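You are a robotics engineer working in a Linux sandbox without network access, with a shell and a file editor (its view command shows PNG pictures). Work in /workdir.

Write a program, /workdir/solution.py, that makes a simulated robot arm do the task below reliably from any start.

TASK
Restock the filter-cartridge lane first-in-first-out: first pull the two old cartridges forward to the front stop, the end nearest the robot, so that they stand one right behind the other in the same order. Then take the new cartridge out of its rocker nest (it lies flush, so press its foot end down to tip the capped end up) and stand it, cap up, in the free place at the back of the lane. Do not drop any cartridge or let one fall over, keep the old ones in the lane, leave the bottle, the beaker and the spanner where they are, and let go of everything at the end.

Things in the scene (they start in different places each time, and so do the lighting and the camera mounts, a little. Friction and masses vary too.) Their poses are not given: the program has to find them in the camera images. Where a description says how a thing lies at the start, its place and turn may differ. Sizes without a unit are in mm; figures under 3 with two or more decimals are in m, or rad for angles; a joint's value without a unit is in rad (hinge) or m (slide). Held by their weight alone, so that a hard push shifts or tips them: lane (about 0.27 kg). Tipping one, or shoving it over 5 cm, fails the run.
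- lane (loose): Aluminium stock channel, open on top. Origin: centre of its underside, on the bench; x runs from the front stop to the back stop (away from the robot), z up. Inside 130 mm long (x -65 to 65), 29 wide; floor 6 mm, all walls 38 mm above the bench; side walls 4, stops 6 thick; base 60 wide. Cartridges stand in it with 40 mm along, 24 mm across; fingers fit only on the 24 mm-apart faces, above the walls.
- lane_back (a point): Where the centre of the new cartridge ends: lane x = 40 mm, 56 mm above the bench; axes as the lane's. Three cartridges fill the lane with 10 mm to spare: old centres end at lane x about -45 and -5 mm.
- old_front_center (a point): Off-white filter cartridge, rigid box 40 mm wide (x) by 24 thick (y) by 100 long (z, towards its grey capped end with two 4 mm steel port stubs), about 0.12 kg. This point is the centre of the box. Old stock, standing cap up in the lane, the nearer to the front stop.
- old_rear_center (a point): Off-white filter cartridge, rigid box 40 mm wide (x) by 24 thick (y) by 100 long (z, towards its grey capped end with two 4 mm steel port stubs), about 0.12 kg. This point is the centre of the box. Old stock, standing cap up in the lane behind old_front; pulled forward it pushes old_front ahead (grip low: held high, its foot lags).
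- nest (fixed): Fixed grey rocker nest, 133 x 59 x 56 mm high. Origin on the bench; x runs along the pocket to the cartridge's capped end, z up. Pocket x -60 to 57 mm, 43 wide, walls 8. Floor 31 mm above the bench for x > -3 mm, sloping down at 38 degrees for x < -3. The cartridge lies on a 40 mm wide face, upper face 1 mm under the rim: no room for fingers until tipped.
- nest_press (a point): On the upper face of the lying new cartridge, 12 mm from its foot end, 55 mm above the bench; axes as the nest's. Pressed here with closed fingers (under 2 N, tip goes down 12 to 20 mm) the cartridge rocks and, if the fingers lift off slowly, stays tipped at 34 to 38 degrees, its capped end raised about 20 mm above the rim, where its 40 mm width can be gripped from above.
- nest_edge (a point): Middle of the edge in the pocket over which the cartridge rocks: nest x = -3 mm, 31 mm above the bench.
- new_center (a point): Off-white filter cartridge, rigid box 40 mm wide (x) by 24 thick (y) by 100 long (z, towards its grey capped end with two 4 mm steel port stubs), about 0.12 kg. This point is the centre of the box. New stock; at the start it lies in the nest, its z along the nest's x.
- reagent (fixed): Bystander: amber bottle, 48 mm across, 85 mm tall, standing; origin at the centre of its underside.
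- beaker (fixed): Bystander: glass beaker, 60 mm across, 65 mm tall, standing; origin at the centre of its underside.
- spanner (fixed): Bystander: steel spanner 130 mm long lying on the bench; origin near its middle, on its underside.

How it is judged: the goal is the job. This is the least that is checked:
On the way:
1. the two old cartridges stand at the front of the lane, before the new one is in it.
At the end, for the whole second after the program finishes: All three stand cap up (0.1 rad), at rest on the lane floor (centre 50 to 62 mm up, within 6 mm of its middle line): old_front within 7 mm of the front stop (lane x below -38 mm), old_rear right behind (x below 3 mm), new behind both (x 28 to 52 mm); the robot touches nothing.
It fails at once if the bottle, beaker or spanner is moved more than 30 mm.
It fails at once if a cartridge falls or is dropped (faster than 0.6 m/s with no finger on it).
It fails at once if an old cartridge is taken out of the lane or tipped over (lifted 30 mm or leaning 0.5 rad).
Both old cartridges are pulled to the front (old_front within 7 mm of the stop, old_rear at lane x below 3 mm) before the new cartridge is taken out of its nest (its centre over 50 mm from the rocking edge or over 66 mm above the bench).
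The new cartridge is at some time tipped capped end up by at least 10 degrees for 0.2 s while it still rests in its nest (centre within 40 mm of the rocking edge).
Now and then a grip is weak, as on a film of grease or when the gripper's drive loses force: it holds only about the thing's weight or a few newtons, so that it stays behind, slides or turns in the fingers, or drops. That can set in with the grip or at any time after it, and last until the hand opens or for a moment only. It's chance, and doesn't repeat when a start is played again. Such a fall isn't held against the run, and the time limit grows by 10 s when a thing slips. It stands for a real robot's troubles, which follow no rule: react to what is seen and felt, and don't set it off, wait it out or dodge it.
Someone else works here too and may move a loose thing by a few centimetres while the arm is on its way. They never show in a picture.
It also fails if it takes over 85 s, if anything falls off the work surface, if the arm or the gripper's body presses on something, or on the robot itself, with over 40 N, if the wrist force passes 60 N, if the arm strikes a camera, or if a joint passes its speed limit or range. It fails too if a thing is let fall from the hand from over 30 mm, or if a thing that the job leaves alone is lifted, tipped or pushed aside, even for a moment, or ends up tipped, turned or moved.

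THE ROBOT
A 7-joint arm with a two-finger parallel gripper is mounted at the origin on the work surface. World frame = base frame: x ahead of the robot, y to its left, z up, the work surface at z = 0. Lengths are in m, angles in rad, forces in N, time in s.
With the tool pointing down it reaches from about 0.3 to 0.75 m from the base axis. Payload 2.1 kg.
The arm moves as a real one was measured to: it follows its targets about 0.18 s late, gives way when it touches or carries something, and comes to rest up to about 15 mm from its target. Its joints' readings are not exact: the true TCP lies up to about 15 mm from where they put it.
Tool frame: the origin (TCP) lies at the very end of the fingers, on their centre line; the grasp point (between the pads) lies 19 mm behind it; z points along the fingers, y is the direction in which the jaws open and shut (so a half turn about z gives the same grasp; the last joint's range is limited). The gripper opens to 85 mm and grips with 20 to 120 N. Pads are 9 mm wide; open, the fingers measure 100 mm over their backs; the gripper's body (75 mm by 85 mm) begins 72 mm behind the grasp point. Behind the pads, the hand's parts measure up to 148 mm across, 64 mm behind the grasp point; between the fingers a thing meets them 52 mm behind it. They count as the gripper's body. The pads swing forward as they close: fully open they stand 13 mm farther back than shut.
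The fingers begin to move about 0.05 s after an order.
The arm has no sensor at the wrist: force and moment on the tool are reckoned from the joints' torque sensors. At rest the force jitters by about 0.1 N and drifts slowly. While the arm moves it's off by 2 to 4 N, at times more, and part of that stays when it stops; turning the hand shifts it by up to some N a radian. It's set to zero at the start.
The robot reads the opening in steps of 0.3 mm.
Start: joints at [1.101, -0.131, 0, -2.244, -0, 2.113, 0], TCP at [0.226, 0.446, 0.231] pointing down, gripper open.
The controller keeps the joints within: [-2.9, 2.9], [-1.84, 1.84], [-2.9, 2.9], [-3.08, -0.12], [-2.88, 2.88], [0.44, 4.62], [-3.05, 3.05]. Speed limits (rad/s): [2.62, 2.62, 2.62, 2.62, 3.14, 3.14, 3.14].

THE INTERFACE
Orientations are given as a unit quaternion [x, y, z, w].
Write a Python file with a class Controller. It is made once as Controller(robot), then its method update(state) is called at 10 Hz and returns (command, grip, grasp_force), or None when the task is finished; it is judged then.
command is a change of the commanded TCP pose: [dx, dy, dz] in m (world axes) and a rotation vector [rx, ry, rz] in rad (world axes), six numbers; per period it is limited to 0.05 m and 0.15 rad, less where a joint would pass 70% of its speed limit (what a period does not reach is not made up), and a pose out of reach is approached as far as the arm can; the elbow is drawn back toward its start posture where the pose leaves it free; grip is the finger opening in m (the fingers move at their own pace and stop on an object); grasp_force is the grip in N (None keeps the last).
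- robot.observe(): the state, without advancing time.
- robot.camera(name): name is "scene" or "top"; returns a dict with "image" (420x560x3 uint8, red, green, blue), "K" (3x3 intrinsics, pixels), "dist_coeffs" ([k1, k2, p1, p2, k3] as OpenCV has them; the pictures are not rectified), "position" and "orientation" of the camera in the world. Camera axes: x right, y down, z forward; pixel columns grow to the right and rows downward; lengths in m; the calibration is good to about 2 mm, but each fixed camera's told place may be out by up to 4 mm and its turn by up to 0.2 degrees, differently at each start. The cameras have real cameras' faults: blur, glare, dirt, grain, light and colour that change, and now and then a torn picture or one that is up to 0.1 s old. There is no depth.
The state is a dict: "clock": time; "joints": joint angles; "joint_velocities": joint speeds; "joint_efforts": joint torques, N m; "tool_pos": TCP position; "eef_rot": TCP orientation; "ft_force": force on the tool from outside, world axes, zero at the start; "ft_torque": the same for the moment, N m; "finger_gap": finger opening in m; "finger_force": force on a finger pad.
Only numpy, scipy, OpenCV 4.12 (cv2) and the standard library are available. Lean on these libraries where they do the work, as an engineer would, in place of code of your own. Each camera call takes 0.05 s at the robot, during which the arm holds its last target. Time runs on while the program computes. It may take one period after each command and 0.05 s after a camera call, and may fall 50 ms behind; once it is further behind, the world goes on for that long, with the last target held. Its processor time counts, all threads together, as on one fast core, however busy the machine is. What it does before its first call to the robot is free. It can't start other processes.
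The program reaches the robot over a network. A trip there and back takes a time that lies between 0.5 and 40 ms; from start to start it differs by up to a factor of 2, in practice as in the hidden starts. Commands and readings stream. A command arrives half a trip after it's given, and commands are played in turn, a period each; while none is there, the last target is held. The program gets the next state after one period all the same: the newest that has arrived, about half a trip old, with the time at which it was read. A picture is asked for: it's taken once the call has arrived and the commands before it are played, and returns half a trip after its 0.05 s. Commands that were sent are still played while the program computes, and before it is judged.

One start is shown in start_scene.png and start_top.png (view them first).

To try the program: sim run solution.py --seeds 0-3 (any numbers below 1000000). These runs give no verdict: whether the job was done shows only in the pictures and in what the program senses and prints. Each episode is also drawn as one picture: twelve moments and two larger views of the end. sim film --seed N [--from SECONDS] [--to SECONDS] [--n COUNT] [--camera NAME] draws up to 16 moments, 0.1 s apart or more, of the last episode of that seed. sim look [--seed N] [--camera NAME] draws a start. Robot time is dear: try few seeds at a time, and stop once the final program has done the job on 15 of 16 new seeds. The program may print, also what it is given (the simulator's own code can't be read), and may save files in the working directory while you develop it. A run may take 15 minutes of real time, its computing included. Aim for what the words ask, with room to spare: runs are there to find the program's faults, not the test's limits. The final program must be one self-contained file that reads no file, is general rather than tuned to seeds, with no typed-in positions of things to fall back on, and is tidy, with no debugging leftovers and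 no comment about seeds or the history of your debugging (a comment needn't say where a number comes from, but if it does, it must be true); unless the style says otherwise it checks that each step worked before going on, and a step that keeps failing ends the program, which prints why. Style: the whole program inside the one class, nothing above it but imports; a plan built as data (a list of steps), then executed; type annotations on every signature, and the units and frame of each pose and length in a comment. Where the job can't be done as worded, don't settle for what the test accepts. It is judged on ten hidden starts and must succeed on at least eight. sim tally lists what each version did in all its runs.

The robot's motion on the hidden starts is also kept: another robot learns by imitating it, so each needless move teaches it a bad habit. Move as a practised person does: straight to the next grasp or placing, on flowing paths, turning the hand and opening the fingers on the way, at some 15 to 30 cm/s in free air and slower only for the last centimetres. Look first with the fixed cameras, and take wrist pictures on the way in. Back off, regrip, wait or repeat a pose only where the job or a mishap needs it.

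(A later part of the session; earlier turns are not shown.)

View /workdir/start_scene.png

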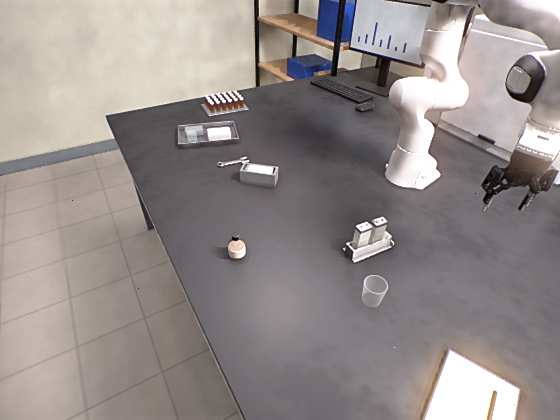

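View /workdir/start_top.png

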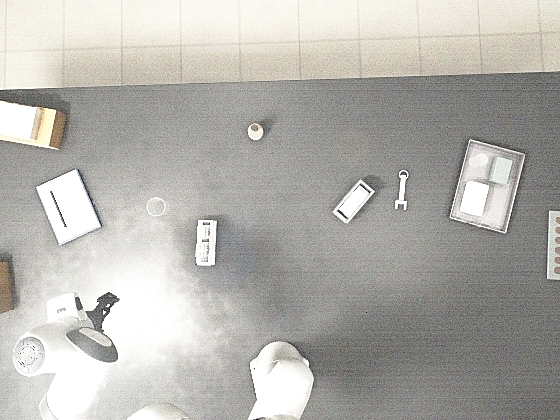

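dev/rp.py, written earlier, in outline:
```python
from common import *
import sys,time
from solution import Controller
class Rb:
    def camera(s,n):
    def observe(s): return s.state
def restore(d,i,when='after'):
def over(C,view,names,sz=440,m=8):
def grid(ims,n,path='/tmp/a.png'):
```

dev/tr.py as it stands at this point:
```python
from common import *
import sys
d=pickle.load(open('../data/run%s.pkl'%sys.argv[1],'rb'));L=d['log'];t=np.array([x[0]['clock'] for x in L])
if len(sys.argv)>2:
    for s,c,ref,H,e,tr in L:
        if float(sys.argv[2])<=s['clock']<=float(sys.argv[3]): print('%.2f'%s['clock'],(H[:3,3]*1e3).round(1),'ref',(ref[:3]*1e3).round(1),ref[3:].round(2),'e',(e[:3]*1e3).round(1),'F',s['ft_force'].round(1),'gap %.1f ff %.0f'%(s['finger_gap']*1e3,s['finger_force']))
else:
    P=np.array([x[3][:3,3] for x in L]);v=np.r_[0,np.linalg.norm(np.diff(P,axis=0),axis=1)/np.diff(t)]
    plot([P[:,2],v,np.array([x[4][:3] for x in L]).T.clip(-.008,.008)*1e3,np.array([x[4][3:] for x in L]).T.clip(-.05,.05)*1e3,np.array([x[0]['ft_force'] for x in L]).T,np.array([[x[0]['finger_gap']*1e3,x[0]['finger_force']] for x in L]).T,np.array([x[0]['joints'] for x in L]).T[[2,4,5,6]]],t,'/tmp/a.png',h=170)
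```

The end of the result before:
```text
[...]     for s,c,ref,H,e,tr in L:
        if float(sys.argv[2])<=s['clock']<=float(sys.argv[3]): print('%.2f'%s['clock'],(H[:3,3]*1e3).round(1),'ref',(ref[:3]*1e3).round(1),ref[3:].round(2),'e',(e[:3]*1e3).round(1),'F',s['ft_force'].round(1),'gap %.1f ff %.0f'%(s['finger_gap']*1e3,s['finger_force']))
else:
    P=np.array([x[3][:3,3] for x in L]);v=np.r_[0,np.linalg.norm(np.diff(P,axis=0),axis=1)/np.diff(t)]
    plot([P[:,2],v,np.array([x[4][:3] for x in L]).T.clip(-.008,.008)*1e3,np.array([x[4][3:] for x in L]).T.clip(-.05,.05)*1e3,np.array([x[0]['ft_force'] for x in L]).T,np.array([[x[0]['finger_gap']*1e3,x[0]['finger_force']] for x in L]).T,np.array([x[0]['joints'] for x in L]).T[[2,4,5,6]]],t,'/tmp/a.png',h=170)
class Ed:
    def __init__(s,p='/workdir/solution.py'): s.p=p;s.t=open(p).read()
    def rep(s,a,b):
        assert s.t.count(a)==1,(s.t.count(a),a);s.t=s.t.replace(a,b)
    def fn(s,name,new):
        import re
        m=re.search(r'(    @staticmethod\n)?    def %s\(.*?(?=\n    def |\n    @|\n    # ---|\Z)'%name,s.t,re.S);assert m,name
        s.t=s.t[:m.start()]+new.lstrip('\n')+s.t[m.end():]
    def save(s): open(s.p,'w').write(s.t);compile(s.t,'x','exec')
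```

```bash
cd /workdir && cat -n solution.py | sed -n '241,252p;721,900p;1000,1030p'
```

```bash
cd /workdir/dev && rm -f inj.json; export OMP_NUM_THREADS=1 OPENBLAS_NUM_THREADS=1; python3 -c "
from rp import *
for s in (10,11):
    d=run(s);print('\n'.join(d['events']));print([(i,round(L['before']['state']['clock'],1)) for i,L in enumerate(d['looks'])])
"
```

View /workdir/pics/film_30_10.png

```text
   241	            pose = self._where("lane") @ self._tf(((self.pose["rear"][0, 3] + .085) / 2, side, foot + .05))
   242	            if pose[:3, 0] @ self._where("new")[:3, 0] < 0:
   243	                pose = pose @ self._tf(rotvec=(0, 0, np.pi))
   244	            return self._aim_of(pose @ np.linalg.inv(self.pose["new"]))
   245	
   246	        if not self.held:
   247	            if np.linalg.norm(grasp()[:3] - self.ref[:3]) < .035:  # The open fingers swing round the cartridge.
   248	                yield from self._move(self._leg(np.r_[grasp(.008)[:3], self.ref[3], 0, 0], blend=.6),
   249	                                      self._leg(grasp()), within=.003)
   250	                self._look(self.parent["new"] or "new", ("scene",))
   251	            if np.linalg.norm(grasp()[:3] - self.ref[:3]) > .012:
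   252	                yield from self._hover(lambda: grasp(.068), self.parent["new"] or "new")
   721	        self._anchor()
   722	
   723	    def _track(self, view: dict, names: tuple, guesses: list, radius: int, sigmas: Any) -> None:
   724	        """Checks that a thing is where it is thought to be, and adopts a guess that matches clearly better."""
   725	        score, shift = self._spot(view, names, max(radius, 12))
   726	        if score > .5 and np.abs(shift).max() <= 1:
   727	            return
   728	        pose = self.pose[names[0]]
   729	        stay = self._search([view], names, [[pose]], 1)
   730	        best = self._search([view], names, guesses, radius)
   731	        if best > 1.15 * stay + .03 and best > .3:
   732	            self._loosen(names[0], sigmas)
   733	            return
   734	        self.pose[names[0]] = pose
   735	        if stay < .25 and not (names == ("new",) and self.held):
   736	            self.known -= {"new"} & {names[0]}
   737	            raise RuntimeError(f"the {names[0]} is not where it should be")
   738	
   739	    def _find(self, views: list[dict], names: tuple, guesses: list, radius: int) -> float:
   740	        """Searches widely for things, disregarding the edges of everything already known."""
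   741	        blanked = []
   742	        for view in views:
   743	            taken = self._render(view, np.zeros(2, int), np.array(view["detail"].shape[::-1]), 1)["label"] > 0
   744	            free = cv2.dilate(taken.astype(np.uint8), np.ones((3, 3))) == 0
   745	            blanked.append({**view, "edges": view["edges"] * free[..., None]})
   746	        known, self.known = self.known, set(names)
   747	        score = self._search(blanked, names, guesses, radius)
   748	        self.known = known
   749	        return score
   750	
   751	    def _search(self, views: list[dict], names: tuple, guesses: list, radius: int) -> float:
   752	        """Adopts the guess (poses of the first names) that matches best and returns its score, 0 to 1.
   753	
   754	        A thing that rests on the bench is also slid over it by up to `radius` pixels of the first view.
   755	        """
   756	        def tried(guess: list, using: list[dict], reach: int) -> tuple[float, list]:
   757	            self.pose.update(zip(names, guess))
   758	            spots = [self._spot(view, names, reach) for view in using]
   759	            if not self.parent.get(names[0]):
   760	                camera, centre = self.pose[using[0]["name"]], self._outline(names).mean(0)
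   761	                pixel = using[0]["K"] @ self._apply(np.linalg.inv(camera), centre)
   762	                ray = camera[:3, :3] @ np.linalg.solve(using[0]["K"], pixel / pixel[2] + (*spots[0][1], 0))
   763	                guess = [self._tf(camera[:3, 3] + ray * (centre[2] - camera[2, 3]) / ray[2] - centre) @ guess[0]]
   764	            return float(np.mean([spot[0] for spot in spots])), guess
   765	
   766	        found = sorted((tried(guess, views[:1], radius) for guess in guesses), key=lambda f: -f[0])
   767	        if len(views) > 1:
   768	            found = [tried(guess, views, min(radius, 5)) for _, guess in found[:4]]
   769	        score, best = max(found, key=lambda f: f[0])
   770	        self.pose.update(zip(names, best))
   771	        return score
   772	
   773	    def _map_room(self, view: dict) -> None:
   774	        """Notes, from the top view, how far each point of the bench is from anything that stands on it."""
   775	        strength = np.abs(cv2.GaussianBlur(view["detail"], (0, 0), 1))
   776	        _, labels, stats, _ = cv2.connectedComponentsWithStats(
   777	            (strength > max(.2, 6 * np.median(strength))).astype(np.uint8))
   778	        busy = (stats[labels, cv2.CC_STAT_AREA] > 25) & (labels > 0)
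   779	        distance = cv2.distanceTransform((~busy).astype(np.uint8), cv2.DIST_L2, 3)
   780	
   781	        def room(points: np.ndarray) -> np.ndarray:
   782	            seen = self._apply(np.linalg.inv(self.pose["top"]), np.c_[points, np.zeros(len(points))]) @ view["K"].T
   783	            u, v = np.clip(seen[:, :2] / seen[:, 2:], 0, np.array(distance.shape[::-1]) - 1).astype(int).T
   784	            return distance[v, u] * seen[:, 2] / view["K"][0, 0]
   785	        self.room = room
   786	
   787	    # ------------------------------------------------------------------ pictures (pixels, rectified)
   788	
   789	    def _pictures(self, cameras: tuple) -> list[dict]:
   790	        shots = [self.robot.camera(name) for name in cameras]
   791	        self.state = self.robot.observe()
   792	        self.shapes["hand"] = self._hand_shape()
   793	        views = []
   794	        for name, shot in zip(cameras, shots):
   795	            if name not in self.lens:
   796	                self.lens[name] = cv2.initUndistortRectifyMap(shot["K"], shot["dist_coeffs"], None, shot["K"],
   797	                                                              shot["image"].shape[1::-1], cv2.CV_32FC1)
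   798	                self.pose[name] = self._tf(shot["position"], Rotation.from_quat(shot["orientation"]).as_rotvec())
   799	            grey = cv2.cvtColor(shot["image"], cv2.COLOR_RGB2GRAY).astype(np.float32)
   800	            grey = cv2.remap(grey, *self.lens[name], cv2.INTER_CUBIC, borderMode=cv2.BORDER_REPLICATE)
   801	            grey = np.sqrt(np.maximum(grey, 0) + 10)
   802	            views.append({"name": name, "K": shot["K"], "grey": grey, "detail": self._band(grey), "edges": self._edges(grey)})
   803	        return views
   804	
   805	    @staticmethod
   806	    def _band(image: np.ndarray) -> np.ndarray:
   807	        """The image without its grain and without its slow changes of light."""
   808	        return cv2.GaussianBlur(image, (5, 5), .9) - cv2.blur(image, (9, 9))
   809	
   810	    @staticmethod
   811	    def _edges(image: np.ndarray, floor: float = 0) -> np.ndarray:
   812	        """Edge directions as doubled-angle vectors, of length near 1 where the contrast beats the noise."""
   813	        smooth = cv2.GaussianBlur(image, (5, 5), .8)
   814	        gx, gy = cv2.Sobel(smooth, -1, 1, 0), cv2.Sobel(smooth, -1, 0, 1)
   815	        power = gx * gx + gy * gy
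   816	        power += floor or 4 * float(np.median(power[::5, ::5])) + 1
   817	        return cv2.merge([(gx * gx - gy * gy) / power, 2 * gx * gy / power])
   818	
   819	    def _outline(self, names: tuple) -> np.ndarray:
   820	        """Corners of the things' models, in the world."""
   821	        return np.vstack([self._apply(self._where(name), np.vstack(
   822	            [solid["points"] for solid in self.shapes[name] if solid["material"] != "hidden"])) for name in names])
   823	
   824	    def _window(self, view: dict, names: tuple, margin: int) -> tuple[np.ndarray, np.ndarray]:
   825	        """Two opposite corners of the part of a view that shows the things."""
   826	        points = self._apply(np.linalg.inv(self.pose[view["name"]]), self._outline(names)) @ view["K"].T
   827	        pixels = points[:, :2] / points[:, 2:]
   828	        size = np.array(view["detail"].shape[::-1])
   829	        low = np.clip(pixels.min(0).astype(int) - margin, 0, size - 16)
   830	        return low, np.clip(pixels.max(0).astype(int) + margin + 1, low + 16, size)
   831	
   832	    def _render(self, view: dict, low: np.ndarray, high: np.ndarray, fine: int) -> dict:
   833	        """Draws all known things into a window, `fine` times oversampled: face numbers and inverse depth (1/m)."""
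   834	        size = (high - low) * fine
   835	        lens = np.array([[fine, 0, (.5 - low[0]) * fine - .5], [0, fine, (.5 - low[1]) * fine - .5], [0, 0, 1]]) @ view["K"]
   836	        rays = np.linalg.inv(lens)
   837	        label, near = np.zeros(size[::-1], np.int32), np.zeros(size[::-1], np.float32)
   838	        faces = [("", "", np.zeros(3))]
   839	        for name in sorted(self.known):
   840	            pose = np.linalg.inv(self.pose[view["name"]]) @ self._where(name)
   841	            for solid in self.shapes[name]:
   842	                points = self._apply(pose, solid["points"]) @ lens.T
   843	                pixels = points[:, :2] / points[:, 2:]
   844	                u0, v0 = np.maximum(pixels.min(0).astype(int), 0)
   845	                u1, v1 = np.minimum(pixels.max(0).astype(int) + 2, size)
   846	                if u1 <= u0 or v1 <= v0:
   847	                    continue
   848	                normals = solid["normals"] @ pose[:3, :3].T
   849	                distances = np.sum(normals * self._apply(pose, solid["anchors"]), 1)
   850	                seen = np.flatnonzero(distances < -1e-3)
   851	                # OpenCV fills a polygon's border too, so the corners are drawn in a little.
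   852	                corners = np.rint((pixels - .4 * np.sign(pixels - pixels.mean(0)) - (u0, v0)) * 16).astype(np.int32)
   853	                patch = np.zeros((v1 - v0, u1 - u0), np.uint8)
   854	                for number, face in enumerate(seen, 1):
   855	                    cv2.fillConvexPoly(patch, corners[solid["faces"][face]], number, shift=4)
   856	                planes = np.zeros((3, 256), np.float32)
   857	                planes[:, 1:len(seen) + 1] = (normals[seen] @ rays / distances[seen, None]).T
   858	                a, b, c = (cv2.LUT(patch, row) for row in planes)
   859	                closeness = a * np.arange(u0, u1, dtype=np.float32) + b * np.arange(v0, v1, dtype=np.float32)[:, None] + c
   860	                closeness = np.minimum(closeness, np.float32(1 / points[:, 2].min()))
   861	                front = closeness > near[v0:v1, u0:u1]
   862	                np.copyto(near[v0:v1, u0:u1], closeness, where=front)
   863	                np.add(patch, np.int32(len(faces) - 1), out=label[v0:v1, u0:u1], where=front)
   864	                faces += [(name, solid["material"], normal) for normal in normals[seen]]
   865	        owner, material, normal = map(np.array, zip(*faces))
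   866	        return {"label": label, "near": near, "rays": rays, "owner": owner, "material": material, "normal": normal}
   867	
   868	    def _spot(self, view: dict, names: tuple, radius: int) -> tuple[float, np.ndarray]:
   869	        """Best match, 0 to 1, of the things' drawn edges within a radius, and its shift (pixels)."""
   870	        low, high = self._window(view, names, 3)
   871	        drawn = self._render(view, low, high, 2)
   872	        shade = np.array([self.SHADES.get(m, 0) for m in drawn["material"]]) * (1 + drawn["normal"] @ (.25, -.4, 0))
   873	        layers = np.stack([shade, np.isin(drawn["owner"], names), drawn["material"] == "hidden"], 1).astype(np.float32)
   874	        layers = cv2.resize(layers[drawn["label"]], None, fx=.5, fy=.5, interpolation=cv2.INTER_AREA)
   875	        _, own, hidden = cv2.split(cv2.dilate(layers, np.ones((5, 5))))
   876	        template = self._edges(layers[..., 0].copy(), .5) * ((own > 0) & (hidden == 0))[..., None]
   877	        start = np.maximum(low - radius, 0)
   878	        area = view["edges"][start[1]:high[1] + radius, start[0]:high[0] + radius]
   879	        _, score, _, peak = cv2.minMaxLoc(cv2.matchTemplate(area, template, cv2.TM_CCORR))
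   880	        return score / (float(np.sum(template ** 2)) + 30), (start + peak - low) * (score > 0)
   881	
   882	    def _compare(self, view: dict, names: tuple) -> tuple[np.ndarray, np.ndarray, float]:
   883	        """Normal equations, in the filter's state, for fitting the drawn things to a picture; and the misfit."""
   884	        fine = 3
   885	        low, high = self._window(view, names, 5)
   886	        width, height = high - low
   887	        drawn = self._render(view, low, high, fine)
   888	        label, near, material = drawn["label"], drawn["near"], drawn["material"]
   889	        cells = label.reshape(height, fine, width, fine).transpose(0, 2, 1, 3).ravel()
   890	        cover = sparse.csr_array((np.full(cells.size, 1 / fine ** 2, np.float32), cells,
   891	                                  np.arange(0, cells.size + 1, fine ** 2)), (width * height, len(material)))
   892	        own, hidden = (cv2.dilate((cover @ faces).reshape(height, width), np.ones((5, 5))) > 0
   893	                       for faces in (np.isin(drawn["owner"], names), material == "hidden"))
   894	        mask = np.pad((own & ~hidden)[2:-2, 2:-2], 2).astype(np.float32)
   895	
   896	        # Each material's brightness is fitted as a linear function of the face's normal.
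   897	        lighting = np.c_[np.ones(len(material)), drawn["normal"]]
   898	        basis = np.hstack([lighting * (material == kind)[:, None] for kind in np.unique(material)]).astype(np.float32)
   899	        layers = self._band((cover @ basis).reshape(height, width, -1)).reshape(width * height, -1)
   900	        detail, weight = view["detail"][low[1]:high[1], low[0]:high[0]], mask
  1000	                solids.append(self._slab("black", -depth, depth, [(side * c.real, c.imag) for c in bar]))
  1001	            solids += [self._box("black", -6.8, 6.8, side * (half + 7.5), side * (half + 13), tip - 58, tip - 23.7),
  1002	                       self._box("steel", -4.5, 4.5, side * (half + 1), side * (half + 7.5), tip - 53, tip),
  1003	                       self._box("black", -4.5, 4.5, side * half, side * (half + 1), tip - 48, tip)]
  1004	
  1005	        # The handle on the wrist and its buttons, as sections: radius, half width, z from and to.
  1006	        diagonal = self._tf(rotvec=(0, 0, np.pi / 4))
  1007	        for material, *sections in (("white", (28, 35.9, -237.1, -200), (86.7, 30, -218.4, -202.2)),
  1008	                                    ("button", (54.7, 9.8, -230.1, -215), (62.2, 9.8, -227.3, -215)),
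  1009	                                    ("button", (46.9, 34, -227.4, -203.7), (73.9, 32, -220.1, -203.7))):
  1010	            solids.append(self._solid(material, *[self._apply(diagonal, [(r, -w, a), (r, w, a), (r, w, b), (r, -w, b)])
  1011	                                                  for r, w, a, b in sections]))
  1012	
  1013	        # The wrist's barrel and the slanting disc on top of it, as rings: x, z, radius, slant.
  1014	        wrist = self._tf(rotvec=(0, 0, -self.state["joints"][6]))
  1015	        turn = np.arange(18) * np.pi / 9
  1016	        rings = [self._apply(wrist, np.c_[x + r * np.cos(turn), r * np.sin(turn),
  1017	                                          z + slant * (np.cos(turn) + .1 * np.cos(2 * turn))])
  1018	                 for x, z, r, slant in ((0, -256, 43.1, 0), (-.4, -289.8, 45.3, 0), (1, -337.2, 42.5, 0),
  1019	                                        (.6, -367.9, 37.1, 8.3), (.8, -367.9, 34.6, 7.7), (.8, -368.9, 34.6, 7.7))]
  1020	        solids += [self._solid("white", *rings[i:i + 2]) for i in range(3)] + [self._solid("disc", *rings[4:])]
  1021	
  1022	        links = self._links(self.state["joints"])
  1023	        links = np.linalg.inv(links[7]) @ links
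  1024	        links[:, :3, 3] *= 1000
  1025	        return solids + [self._rod("hidden", *ends, radius, 8) for ends, radius in (
  1026	            (self._apply(wrist, [(-30, 0, -298), (-140, 0, -298)]), 62),
  1027	            (self._apply(links[5], [(0, 0, -130), (0, 0, 75)]), 62),
  1028	            ((self._apply(links[4], (0, 45, 0)), links[3, :3, 3]), 85),
  1029	            ((links[3, :3, 3], links[1, :3, 3]), 95))]
```

```text
0.0 STEP find the lane and the nest
0.1   look ['hand', 'lane', 'nest'] hand [-7.0, -0.0, -4.5] dlane [625.6, -107.5] old [-12.9, -0.0] [43.2, 0.3] new nest [0.0, -0.8, 43.0] d [0.0, -0.8, 43.0, 1209.2, 1209.2, 1209.2] up 1.57
0.1 STEP pull the old cartridges to the front
5.3   look ['hand', 'lane'] hand [-3.7, 9.5, -6.0] dlane [-1.1, -1.0] old [-12.7, -0.1] [43.3, 0.2] new nest [0.0, -0.8, 43.0] d [-0.0, 0.0, 0.0, 0.0, 0.0, 0.0] up 1.57
8.7   search ('front', 'rear') 0.66
8.7   look ['hand', 'lane'] hand [-4.1, 8.2, -5.1] dlane [0.4, 1.0] old [-45.6, -0.4] [-4.3, 0.2] new nest [0.0, -0.8, 43.0] d [-0.0, -0.0, 0.0, 0.0, 0.0, 0.0] up 1.57
8.7 STEP tip the new cartridge up
13.3   look ['hand', 'nest'] hand [-6.3, 6.7, -2.4] dlane [0.2, -0.0] old [-45.7, -0.4] [-4.3, 0.1] new nest [-9.3, 0.4, 40.9] d [-1.6, 0.4, -1.6, 0.0, 7.3, -0.0] up 0.95
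13.3 STEP stand it on the bench
14.8   took gap 36.3 F 81
15.3   INJECT 1 0.45 0.008 0.3
15.4   WEAK 5.3
15.8 STEP find the slipped cartridge
18.2   search ('new',) 0.23
18.2   look ['new'] hand [-4.7, 2.5, -3.2] dlane [-0.0, 0.0] old [-45.7, -0.4] [-4.3, 0.1] new nest [0.1, -0.4, 43.6] d [9.3, -0.8, 2.7, -10.4, 607.8, -0.2] up 1.56
18.2 STEP tip the new cartridge up
22.5   look ['hand', 'nest'] hand [-6.2, 6.8, -2.2] dlane [0.1, -0.0] old [-45.7, -0.5] [-4.3, 0.1] new nest [-8.9, 0.2, 41.4] d [-1.3, 0.2, -1.0, 0.0, 7.2, -0.0] up 0.95
22.5 STEP stand it on the bench
23.9   took gap 36.3 F 81
24.2   WEAK 7.8
27.6   search ('new',) 0.57
27.6   look ['hand'] hand [-5.3, 8.1, -0.1] dlane [0.4, 0.3] old [-45.7, -0.4] [-4.3, 0.1] new hand [-18.7, 0.0, 28.0] d [-1.6, 0.0, -0.1, -0.4, -20.8, -0.0] up 0.02
28.6   touch [-1.  -0.5  6. ]
29.0 STEP set it into the back of the lane
31.4   search ('new',) 0.78
31.4   look ['hand', 'new'] hand [-6.9, 6.6, -4.2] dlane [-0.0, 0.4] old [-45.6, -0.4] [-4.3, 0.1] new None [576.3, 189.4, 50.0] d [-2.8, 9.9, -0.0, 0.0, 0.0, 27.1] up 0.00
32.5   took gap 22.3 F 79
35.4   look ['hand', 'lane'] hand [-2.4, 9.7, -4.9] dlane [0.1, 0.2] old [-45.6, -0.6] [-4.8, -0.0] new hand [1.0, 0.0, 8.0] d [0.9, 0.0, -0.2, -0.6, -4.7, 0.4] up 0.01
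36.6   touch [ 0.6  1.3 31.9]
37.4   look ['hand', 'lane'] hand [-3.1, 9.7, -4.9] dlane [0.1, 0.3] old [-45.5, -0.7] [-4.9, -0.2] new hand [2.2, -0.0, 9.0] d [1.1, -0.0, 1.0, -18.1, 8.6, 30.5] up 0.01
38.2   touch [ 0.5  0.5 30.7]
38.5 STEP set it into the back of the lane
40.0   look ['hand', 'lane'] hand [-2.7, 9.8, -4.6] dlane [0.0, 0.2] old [-45.5, -0.8] [-5.0, -0.2] new hand [2.2, -0.1, 8.4] d [-0.0, -0.1, -0.6, -5.9, -7.0, -5.5] up 0.01
41.2   touch [ 1.  -0.3 31.2]
42.0   look ['hand', 'lane'] hand [-3.2, 9.8, -4.8] dlane [0.0, 0.2] old [-45.5, -0.8] [-5.1, -0.3] new hand [2.9, -0.1, 8.2] d [0.8, 0.0, -0.2, -6.0, -4.4, -8.3] up 0.01
42.9   touch [-0.1 -0.3 31.1]
43.8   look ['hand', 'lane'] hand [-3.3, 9.8, -4.9] dlane [0.0, 0.2] old [-45.5, -0.9] [-5.1, -0.3] new hand [3.0, -0.1, 8.3] d [0.1, -0.1, 0.2, -10.3, 8.0, 27.7] up 0.01
44.5   touch [-0.1 -0.3 31.1]
45.3   look ['hand', 'lane'] hand [-3.3, 9.8, -4.8] dlane [-0.0, 0.1] old [-45.5, -0.9] [-5.2, -0.4] new hand [3.0, -0.2, 8.2] d [0.0, -0.1, -0.1, -5.3, 3.0, 21.7] up 0.01
46.8   touch [ 0.4 -0.5 -0.1]
47.8   look ['hand', 'lane'] hand [-3.3, 9.6, -4.7] dlane [0.1, 0.2] old [-45.4, -1.0] [-5.1, -0.4] new lane [39.8, 0.1, 56.6] d [-0.6, 0.1, 0.6, -6.3, 1.4, 1.2] up 0.01
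[(0, 0.1), (1, 5.3), (2, 8.7), (3, 13.3), (4, 16.4), (5, 18.2), (6, 22.5), (7, 27.6), (8, 31.4), (9, 35.4), (10, 37.4), (11, 40.0), (12, 42.0), (13, 43.8), (14, 45.3), (15, 47.8)]
0.0 STEP find the lane and the nest
0.1   look ['hand', 'lane', 'nest'] hand [-10.6, -1.4, -4.3] dlane [457.3, -73.2] old [-17.3, 0.2] [40.8, 0.2] new nest [-0.6, -0.1, 43.0] d [-0.6, -0.1, 43.0, 1209.2, 1209.2, 1209.2] up 1.57
0.1 STEP pull the old cartridges to the front
4.0   search ('lane', 'front', 'rear') 0.49
4.0   look ['hand', 'lane'] hand [-5.0, 7.8, -4.1] dlane [1.8, -0.2] old [-17.4, 0.0] [40.6, -0.0] new nest [-0.6, -0.1, 43.0] d [-0.0, 0.0, 0.0, 0.0, 0.0, 0.0] up 1.57
5.7   WEAK 24.5
6.2   search ('front', 'rear') 0.43
6.2   look ['hand', 'lane'] hand [-5.8, 6.8, -3.9] dlane [1.4, 0.3] old [-18.1, -0.7] [39.0, 0.2] new nest [-0.6, -0.1, 43.0] d [-0.0, 0.0, 0.0, 0.0, 0.0, 0.0] up 1.57
6.2 STEP pull the old cartridges to the front
8.8   search ('front', 'rear') 0.42
8.8   look ['hand', 'lane'] hand [-6.2, 5.8, -3.8] dlane [0.4, 0.5] old [-44.6, -0.6] [-5.0, 0.1] new nest [-0.6, -0.1, 43.0] d [-0.0, 0.0, 0.0, 0.0, 0.0, 0.0] up 1.57
8.8 STEP tip the new cartridge up
13.6   look ['hand', 'nest'] hand [-8.2, 4.4, -2.0] dlane [0.2, -0.3] old [-44.7, -0.6] [-5.0, 0.0] new nest [-10.2, 0.5, 40.7] d [-2.5, 0.5, -1.8, 0.0, 15.7, -0.0] up 0.96
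13.6 STEP stand it on the bench
14.9   took gap 36.3 F 81
18.8   search ('new',) 0.34
18.8   look ['hand'] hand [-3.5, 8.4, -0.7] dlane [-0.2, -0.0] old [-44.8, -0.6] [-5.0, 0.0] new hand [-17.2, 0.0, 30.3] d [-1.0, 0.0, 2.2, 0.3, -12.0, 0.2] up 0.01
19.8   touch [-0.8  1.  -0. ]
20.2 STEP set it into the back of the lane
22.5   search ('new',) 0.40
22.5   look ['hand', 'new'] hand [-7.2, 4.2, -3.4] dlane [-0.0, -0.1] old [-44.8, -0.7] [-5.0, 0.0] new None [490.1, 71.5, 50.0] d [1.1, 0.6, 0.0, 0.0, 0.0, 3.7] up 0.00
23.2   took gap 22.3 F 78
23.4   WEAK 9.8
23.8 STEP find the slipped cartridge
24.6   INJECT 2 1.2 0.006 0.5
26.1   search ('new',) 0.38
26.1 STEP find the slipped cartridge
27.0   search ('new',) 0.38
27.0 STEP find the slipped cartridge
28.0   search ('new',) 0.43
28.0   look ['new'] hand [-6.0, 3.6, -3.2] dlane [-0.1, -0.1] old [-44.8, -0.7] [-5.0, 0.0] new None [488.0, 71.9, 50.0] d [-2.1, 0.5, 0.0, -0.0, -0.0, -3120.2] up 0.00
28.0 STEP set it into the back of the lane
30.2   search ('new',) 0.33
30.2   look ['hand', 'new'] hand [-6.8, 4.8, -3.3] dlane [0.0, -0.0] old [-44.8, -0.7] [-5.0, -0.0] new None [488.6, 72.1, 50.0] d [0.5, 0.2, 0.0, 0.0, 0.0, -4.8] up 0.00
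31.7   took gap 22.3 F 78
33.7   search ('new',) 0.27
33.7   look ['hand', 'lane'] hand [-4.3, 7.3, -3.3] dlane [0.0, 0.2] old [-44.7, -1.3] [-4.6, 0.5] new hand [-0.5, -0.0, 8.6] d [-0.7, -0.0, 0.5, -0.1, 7.5, 0.1] up 0.01
35.8   touch [-0.2  0.1 -0.2]
36.8   look ['hand', 'lane'] hand [-4.5, 6.9, -3.4] dlane [0.2, 0.3] old [-44.8, -1.6] [-4.6, 0.3] new lane [39.7, 0.1, 55.4] d [-0.3, 0.1, -0.6, 4.5, 5.7, -2.1] up 0.01
[(0, 0.1), (1, 4.0), (2, 6.2), (3, 8.8), (4, 13.6), (5, 18.8), (6, 22.5), (7, 24.6), (8, 26.1), (9, 26.6), (10, 27.0), (11, 27.6), (12, 28.0), (13, 30.2), (14, 33.7), (15, 36.8)]
```

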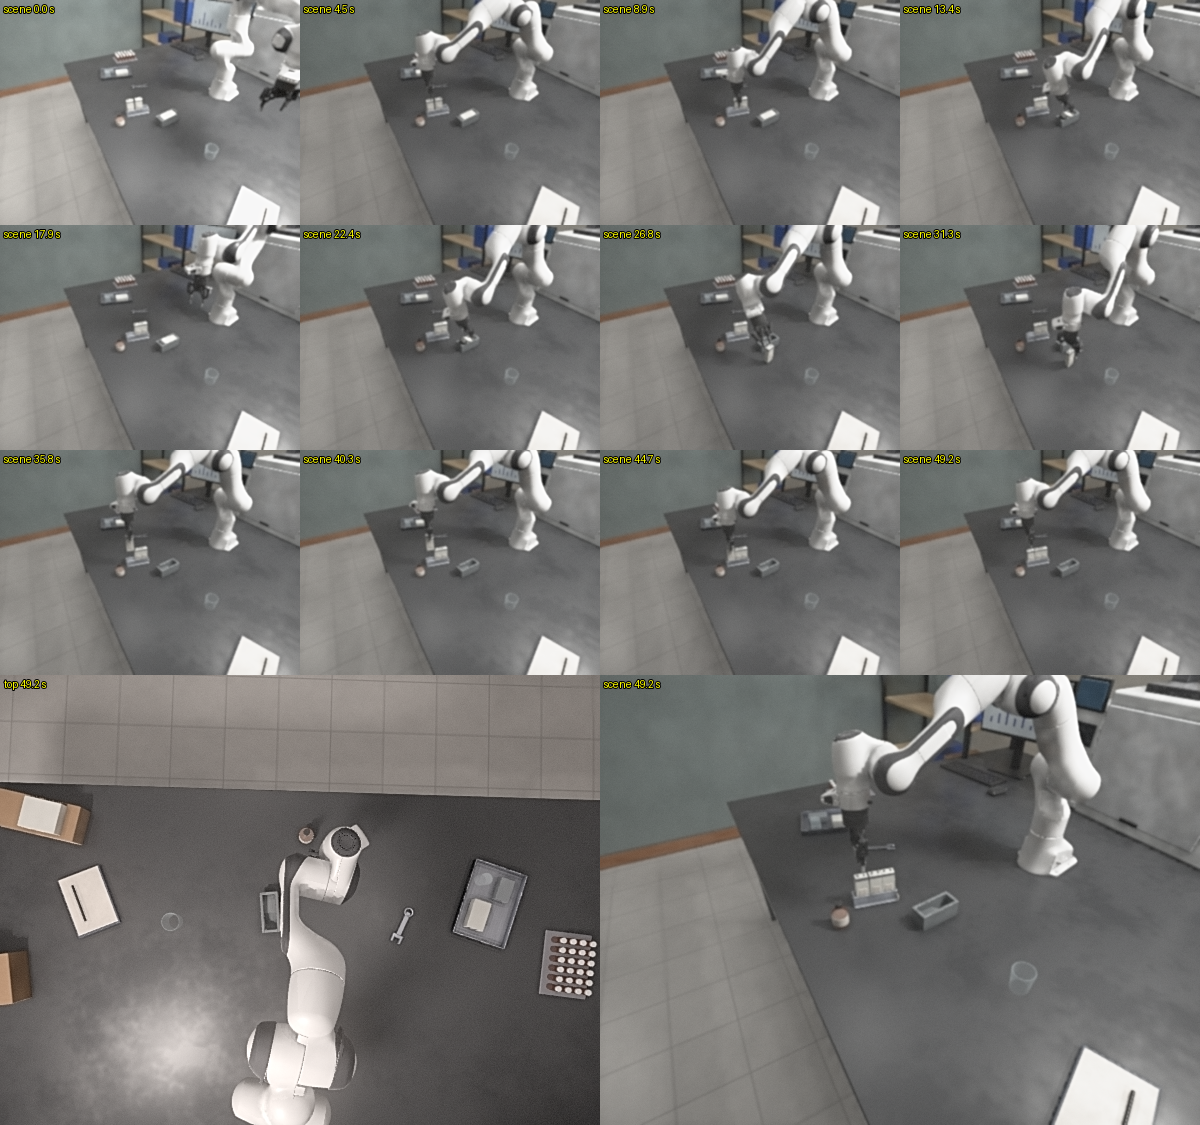

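```bash
cd /workdir/dev; export OMP_NUM_THREADS=1 OPENBLAS_NUM_THREADS=1; python3 rp.py 10:7:new 10:8:new 10:9:new,lane,front,rear 10:12:new,lane,front,rear 10:0:lane,front,rear:top 10:9:hand:top; python3 tr.py 10 35 39;python3 tr.py 10 45 47.5
```

View /tmp/a.png

```text
35.05 [ 664.4 -112.9  175.9] ref [ 664.7 -115.5  176.2] [-0.22  0.    0.  ] e [ 0.6 -2.1  0.7] F [ 0.6  1.4 -0.5] gap 22.3 ff 78
35.15 [ 663.9 -114.5  175.6] ref [ 664.7 -115.5  176.2] [-0.22  0.    0.  ] e [1.2 0.9 0.8] F [-0.1  1.7 -0.9] gap 22.3 ff 78
35.25 [ 663.5 -115.6  175.3] ref [ 663.6 -115.4  172.6] [-0.22  0.   -0.  ] e [-0.3 -0.6 -0.1] F [ 1.1  1.6 -0.9] gap 22.3 ff 78
35.58 [ 663.9 -115.   175.4] ref [ 663.6 -115.1  165.8] [-0.22  0.   -0.  ] e [-0.4 -0.8  0.1] F [ 0.4  1.3 -0.2] gap 22.3 ff 78
35.68 [ 663.9 -114.8  174.7] ref [ 663.6 -115.1  155.3] [-0.22  0.   -0.  ] e [-0.5 -0.5 -0.1] F [1.2 1.5 0.5] gap 22.3 ff 78
35.78 [ 663.6 -114.4  170.8] ref [ 663.6 -115.1  141.2] [-0.22  0.   -0.  ] e [ 0.6 -1.3  0.1] F [1.2 2.3 0.6] gap 22.3 ff 78
35.88 [ 662.9 -113.7  163.5] ref [ 663.6 -115.1  126.2] [-0.22  0.   -0.  ] e [ 1.1 -2.2 -0.2] F [2.3 0.3 1.5] gap 22.3 ff 78
35.98 [ 662.9 -113.2  152.8] ref [ 663.6 -115.1  111.5] [-0.22  0.   -0.  ] e [ 0.5 -2.3 -0.2] F [0.  1.7 0.3] gap 22.3 ff 78
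36.08 [ 663.3 -113.   139.1] ref [ 663.6 -115.1  100.4] [-0.22  0.   -0.  ] e [ 0.1 -2.2  0.1] F [2.2 2.4 2.2] gap 22.3 ff 78
36.18 [ 663.6 -113.2  124. ] ref [ 663.6 -115.1   94.7] [-0.22  0.   -0.  ] e [ 0.  -1.8  1. ] F [2.7 3.  0.4] gap 22.3 ff 78
36.28 [ 663.6 -113.4  109.8] ref [ 663.6 -115.1   89.5] [-0.22  0.   -0.  ] e [ 0.  -1.5  2. ] F [ 0.6  1.1 -0.5] gap 22.3 ff 78
36.38 [ 663.6 -113.7   99.2] ref [ 663.6 -115.1   84. ] [-0.22  0.   -0.  ] e [ 0.1 -1.1  2.8] F [ 1.8  1.6 -0.4] gap 22.3 ff 78
36.48 [ 664.2 -114.    95.9] ref [ 663.6 -115.1   78.7] [-0.22  0.   -0.  ] e [-0.8 -1.1 -6.6] F [-2.7  0.1  7.4] gap 22.3 ff 79
36.58 [ 664.2 -113.9   95.8] ref [ 664.2 -113.9  100.2] [-0.22  0.   -0.  ] e [-0.   0.2 -0.1] F [-3.2  0.4  9.9] gap 22.3 ff 79
36.68 [ 664.2 -113.9   95.7] ref [ 664.2 -113.9  106.8] [-0.22  0.   -0.  ] e [0.2 0.1 0.2] F [-3.6 -0.4 12.5] gap 22.3 ff 80
36.78 [ 663.7 -113.7   96.7] ref [ 664.2 -113.9  107.8] [-0.22  0.   -0.  ] e [ 0.7 -0.5  1.9] F [ 1.3  0.3 -0.1] gap 22.3 ff 78
36.88 [ 663.4 -113.6   99.5] ref [ 664.2 -113.9  107.8] [-0.22  0.   -0.  ] e [ 0.9 -0.1  3.6] F [ 0.7 -0.5 -0.4] gap 22.3 ff 78
36.98 [ 663.3 -113.7  103.2] ref [ 664.2 -113.9  107.8] [-0.22  0.   -0.  ] e [ 0.9 -0.4  2.1] F [ 1.3  1.7 -0.8] gap 22.3 ff 78
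37.08 [ 663.6 -113.   105.9] ref [ 664.2 -113.9  107.8] [-0.22  0.   -0.  ] e [ 0.4 -1.4 -0.1] F [ 0.7  1.7 -2.4] gap 22.3 ff 78
37.18 [ 663.9 -112.7  107.8] ref [ 664.2 -113.9  107.8] [-0.22  0.   -0.  ] e [-0.  -0.9 -1.1] F [ 0.1  2.  -1.2] gap 22.3 ff 78
37.28 [ 663.8 -113.9  108. ] ref [ 663.2 -114.3  106.5] [-0.2   0.01  0.  ] e [ 0.   0.1 -0. ] F [-0.   2.3 -0.9] gap 22.3 ff 78
37.65 [ 664.  -113.1  108. ] ref [ 662.5 -114.8  105. ] [-0.19  0.02  0.  ] e [-0.1 -1.6  0.2] F [ 0.4  2.5 -1.7] gap 22.3 ff 78
37.75 [ 663.9 -112.1  107.7] ref [ 662.5 -114.8  103.9] [-0.19  0.02  0.  ] e [-0.4 -3.  -0.7] F [ 0.7  3.9 -1.7] gap 22.3 ff 78
37.85 [ 663.5 -112.5  107.1] ref [ 662.5 -114.8  101.1] [-0.19  0.02  0.  ] e [-0.5 -0.9 -1.3] F [0.6 1.8 0.1] gap 22.3 ff 78
37.95 [ 662.7 -114.8  105.8] ref [ 662.5 -114.8   97. ] [-0.19  0.02  0.  ] e [ 0.7  2.1 -0.5] F [ 2.2  4.2 -1.7] gap 22.3 ff 78
38.05 [ 661.7 -116.   103.6] ref [ 662.5 -114.8   91.9] [-0.19  0.02  0.  ] e [1.3 1.3 0.2] F [-0.1  2.8 -1.6] gap 22.3 ff 78
38.15 [ 662.  -115.4  100. ] ref [ 662.5 -114.8   86.5] [-0.19  0.02  0.  ] e [-0.3 -0.2  0.5] F [ 0.2  1.2 -0.6] gap 22.3 ff 78
38.25 [ 663.1 -114.2   95.7] ref [ 663.1 -114.2  100. ] [-0.19  0.02  0.01] e [-2.1  0.6  1.9] F [-3.8 -0.4 20.7] gap 22.3 ff 82
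38.35 [ 663.4 -114.4   95.7] ref [ 663.1 -114.2  106.6] [-0.19  0.02  0.01] e [-0.4  0.1 -0.3] F [-3.7  2.2  5.9] gap 22.3 ff 79
38.45 [ 663.  -114.2   96.6] ref [ 663.  -114.2  101.9] [-0.19  0.02  0.01] e [ 1.  -0.4 -1.5] F [ 0.2  0.7 -2.4] gap 22.3 ff 78
38.55 [ 662.1 -114.    99.6] ref [ 663.  -114.2  115.3] [-0.19  0.02  0.01] e [ 1.3 -0.7 -6.7] F [ 0.7  0.8 -2.1] gap 22.3 ff 78
38.65 [ 662.5 -114.   103.3] ref [ 663.  -114.2  133. ] [-0.19  0.02  0.01] e [ 0.1  0.1 -4.2] F [ 0.5  1.3 -2.9] gap 22.3 ff 78
38.75 [ 663.1 -114.5  107.1] ref [ 663.  -114.2  150.9] [-0.19  0.02  0.01] e [-0.8  1.   3.5] F [ 1.3  0.8 -4.6] gap 22.3 ff 78
38.85 [ 663.5 -115.1  115.1] ref [ 663.  -114.2  165.1] [-0.19  0.02  0.01] e [-1.3  1.4  8. ] F [-0.   2.3 -3.4] gap 22.3 ff 78
38.95 [ 664.2 -115.3  129.4] ref [ 662.8 -114.4  173.8] [-0.19  0.02  0.  ] e [-2.1  1.   5.7] F [ 1.5  2.3 -4.7] gap 22.3 ff 78
45.02 [ 662.  -112.6  107. ] ref [ 662.  -112.7  107.4] [-0.18  0.04  0.  ] e [-0.3 -0.4 -1.7] F [ 0.7  2.1 -3. ] gap 22.3 ff 78
45.12 [ 662.  -112.7  108.4] ref [ 661.6 -114.5  106.3] [-0.16  0.04  0.  ] e [0.2 0.3 0.1] F [ 2.2  3.5 -3.5] gap 22.3 ff 78
45.45 [ 662.  -112.7  108.4] ref [ 661.2 -116.3  104.2] [-0.15  0.05  0.  ] e [ 0.1 -0.2  0.2] F [ 2.2  3.  -3.3] gap 22.3 ff 78
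45.55 [ 661.9 -113.1  108.3] ref [ 661.2 -116.3  103.2] [-0.15  0.05  0.  ] e [ 0.1 -0.5 -1.4] F [ 1.6  3.2 -3.5] gap 22.3 ff 78
45.65 [ 661.3 -114.6  107.4] ref [ 661.2 -116.3  100.3] [-0.15  0.05  0.  ] e [ 0.5  0.  -2. ] F [ 0.7  2.8 -3.5] gap 22.3 ff 78
45.75 [ 660.5 -116.2  105.7] ref [ 661.2 -116.3   96.2] [-0.15  0.05  0.  ] e [ 1.1  1.  -0.8] F [ 0.1  2.  -3.1] gap 22.3 ff 78
45.85 [ 660.6 -117.   103.1] ref [ 661.2 -116.3   91.2] [-0.15  0.05  0.  ] e [0.1 1.6 0.1] F [ 0.6  2.7 -0.7] gap 22.3 ff 78
45.95 [ 661.3 -117.2   99.3] ref [ 661.2 -116.3   85.7] [-0.15  0.05  0.  ] e [-0.8  0.8  0.7] F [-0.2  0.8 -1.2] gap 22.3 ff 78
46.05 [ 661.9 -117.    94.9] ref [ 661.2 -116.3   80.3] [-0.15  0.05  0.  ] e [-1.1  0.2  0.5] F [-0.9  1.9 -0.2] gap 22.3 ff 78
46.15 [ 662.  -116.9   90.2] ref [ 661.2 -116.3   75.4] [-0.15  0.05  0.  ] e [-0.7  0.5 -0. ] F [1.7 1.  0.1] gap 22.3 ff 78
46.25 [ 661.8 -116.9   85.2] ref [ 661.2 -116.3   70.9] [-0.15  0.05  0.  ] e [-0.3  0.7 -0.3] F [ 1.8 -0.2  0.6] gap 22.3 ff 78
46.35 [ 661.5 -116.9   80. ] ref [ 661.2 -116.3   67. ] [-0.15  0.05  0.  ] e [-0.2  0.5 -0.1] F [1.4 1.  0.2] gap 22.3 ff 78
46.45 [ 661.3 -116.8   74.9] ref [ 661.2 -116.3   64.4] [-0.15  0.05  0.  ] e [-0.2  0.4  0.4] F [ 1.7  1.6 -1. ] gap 22.3 ff 78
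46.55 [ 661.3 -116.7   70.3] ref [ 661.2 -116.3   62.2] [-0.15  0.05  0.  ] e [-0.1  0.2  0.6] F [ 0.6  2.  -1.1] gap 22.3 ff 78
46.65 [ 661.4 -116.7   66.7] ref [ 661.2 -116.3   59.8] [-0.15  0.05  0.  ] e [-0.2  0.5  0.7] F [ 1.5  2.  -0.1] gap 22.3 ff 78
46.75 [ 661.5 -116.8   64.1] ref [ 661.5 -116.8   64.1] [-0.15  0.04  0.  ] e [-1.1  0.3  0.5] F [-0.8  3.2 12.7] gap 22.3 ff 80
46.85 [ 661.8 -116.8   64.1] ref [ 661.5 -116.8   64.1] [-0.15  0.04  0.  ] e [-0.5  0.4  0.3] F [1.8 2.4 0.3] gap 25.9 ff 0
46.95 [ 661.8 -116.8   64. ] ref [ 661.8 -116.8   69.3] [-0.15  0.04  0.  ] e [0.1 0.  0.1] F [2.2 2.3 0.5] gap 40.7 ff 0
47.05 [ 661.8 -116.8   64. ] ref [ 661.8 -116.8   82.6] [-0.15  0.04  0.  ] e [ 0.1 -0.1  0. ] F [ 2.2  2.1 -0.3] gap 50.0 ff 0
47.15 [ 662.2 -116.9   65.5] ref [ 661.8 -116.8   99.9] [-0.15  0.04  0.  ] e [-0.5 -0.2  0.5] F [ 1.5  2.4 -2.1] gap 50.0 ff 0
47.25 [ 662.2 -116.9   72.7] ref [ 661.8 -116.8  117. ] [-0.15  0.04  0.  ] e [-0.8 -0.3  0.3] F [-0.4  3.9 -0.9] gap 50.0 ff 0
47.35 [ 663.  -116.9   86.5] ref [ 661.8 -116.8  130.1] [-0.15  0.04  0.  ] e [-2.  -0.1 -1.6] F [ 1.   1.6 -0.7] gap 50.0 ff 0
47.45 [ 664.  -116.9  104. ] ref [ 661.8 -116.8  135. ] [-0.15  0.04  0.  ] e [-2.6 -0.2 -3.2] F [-1.6  2.3  0.9] gap 50.0 ff 0
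```

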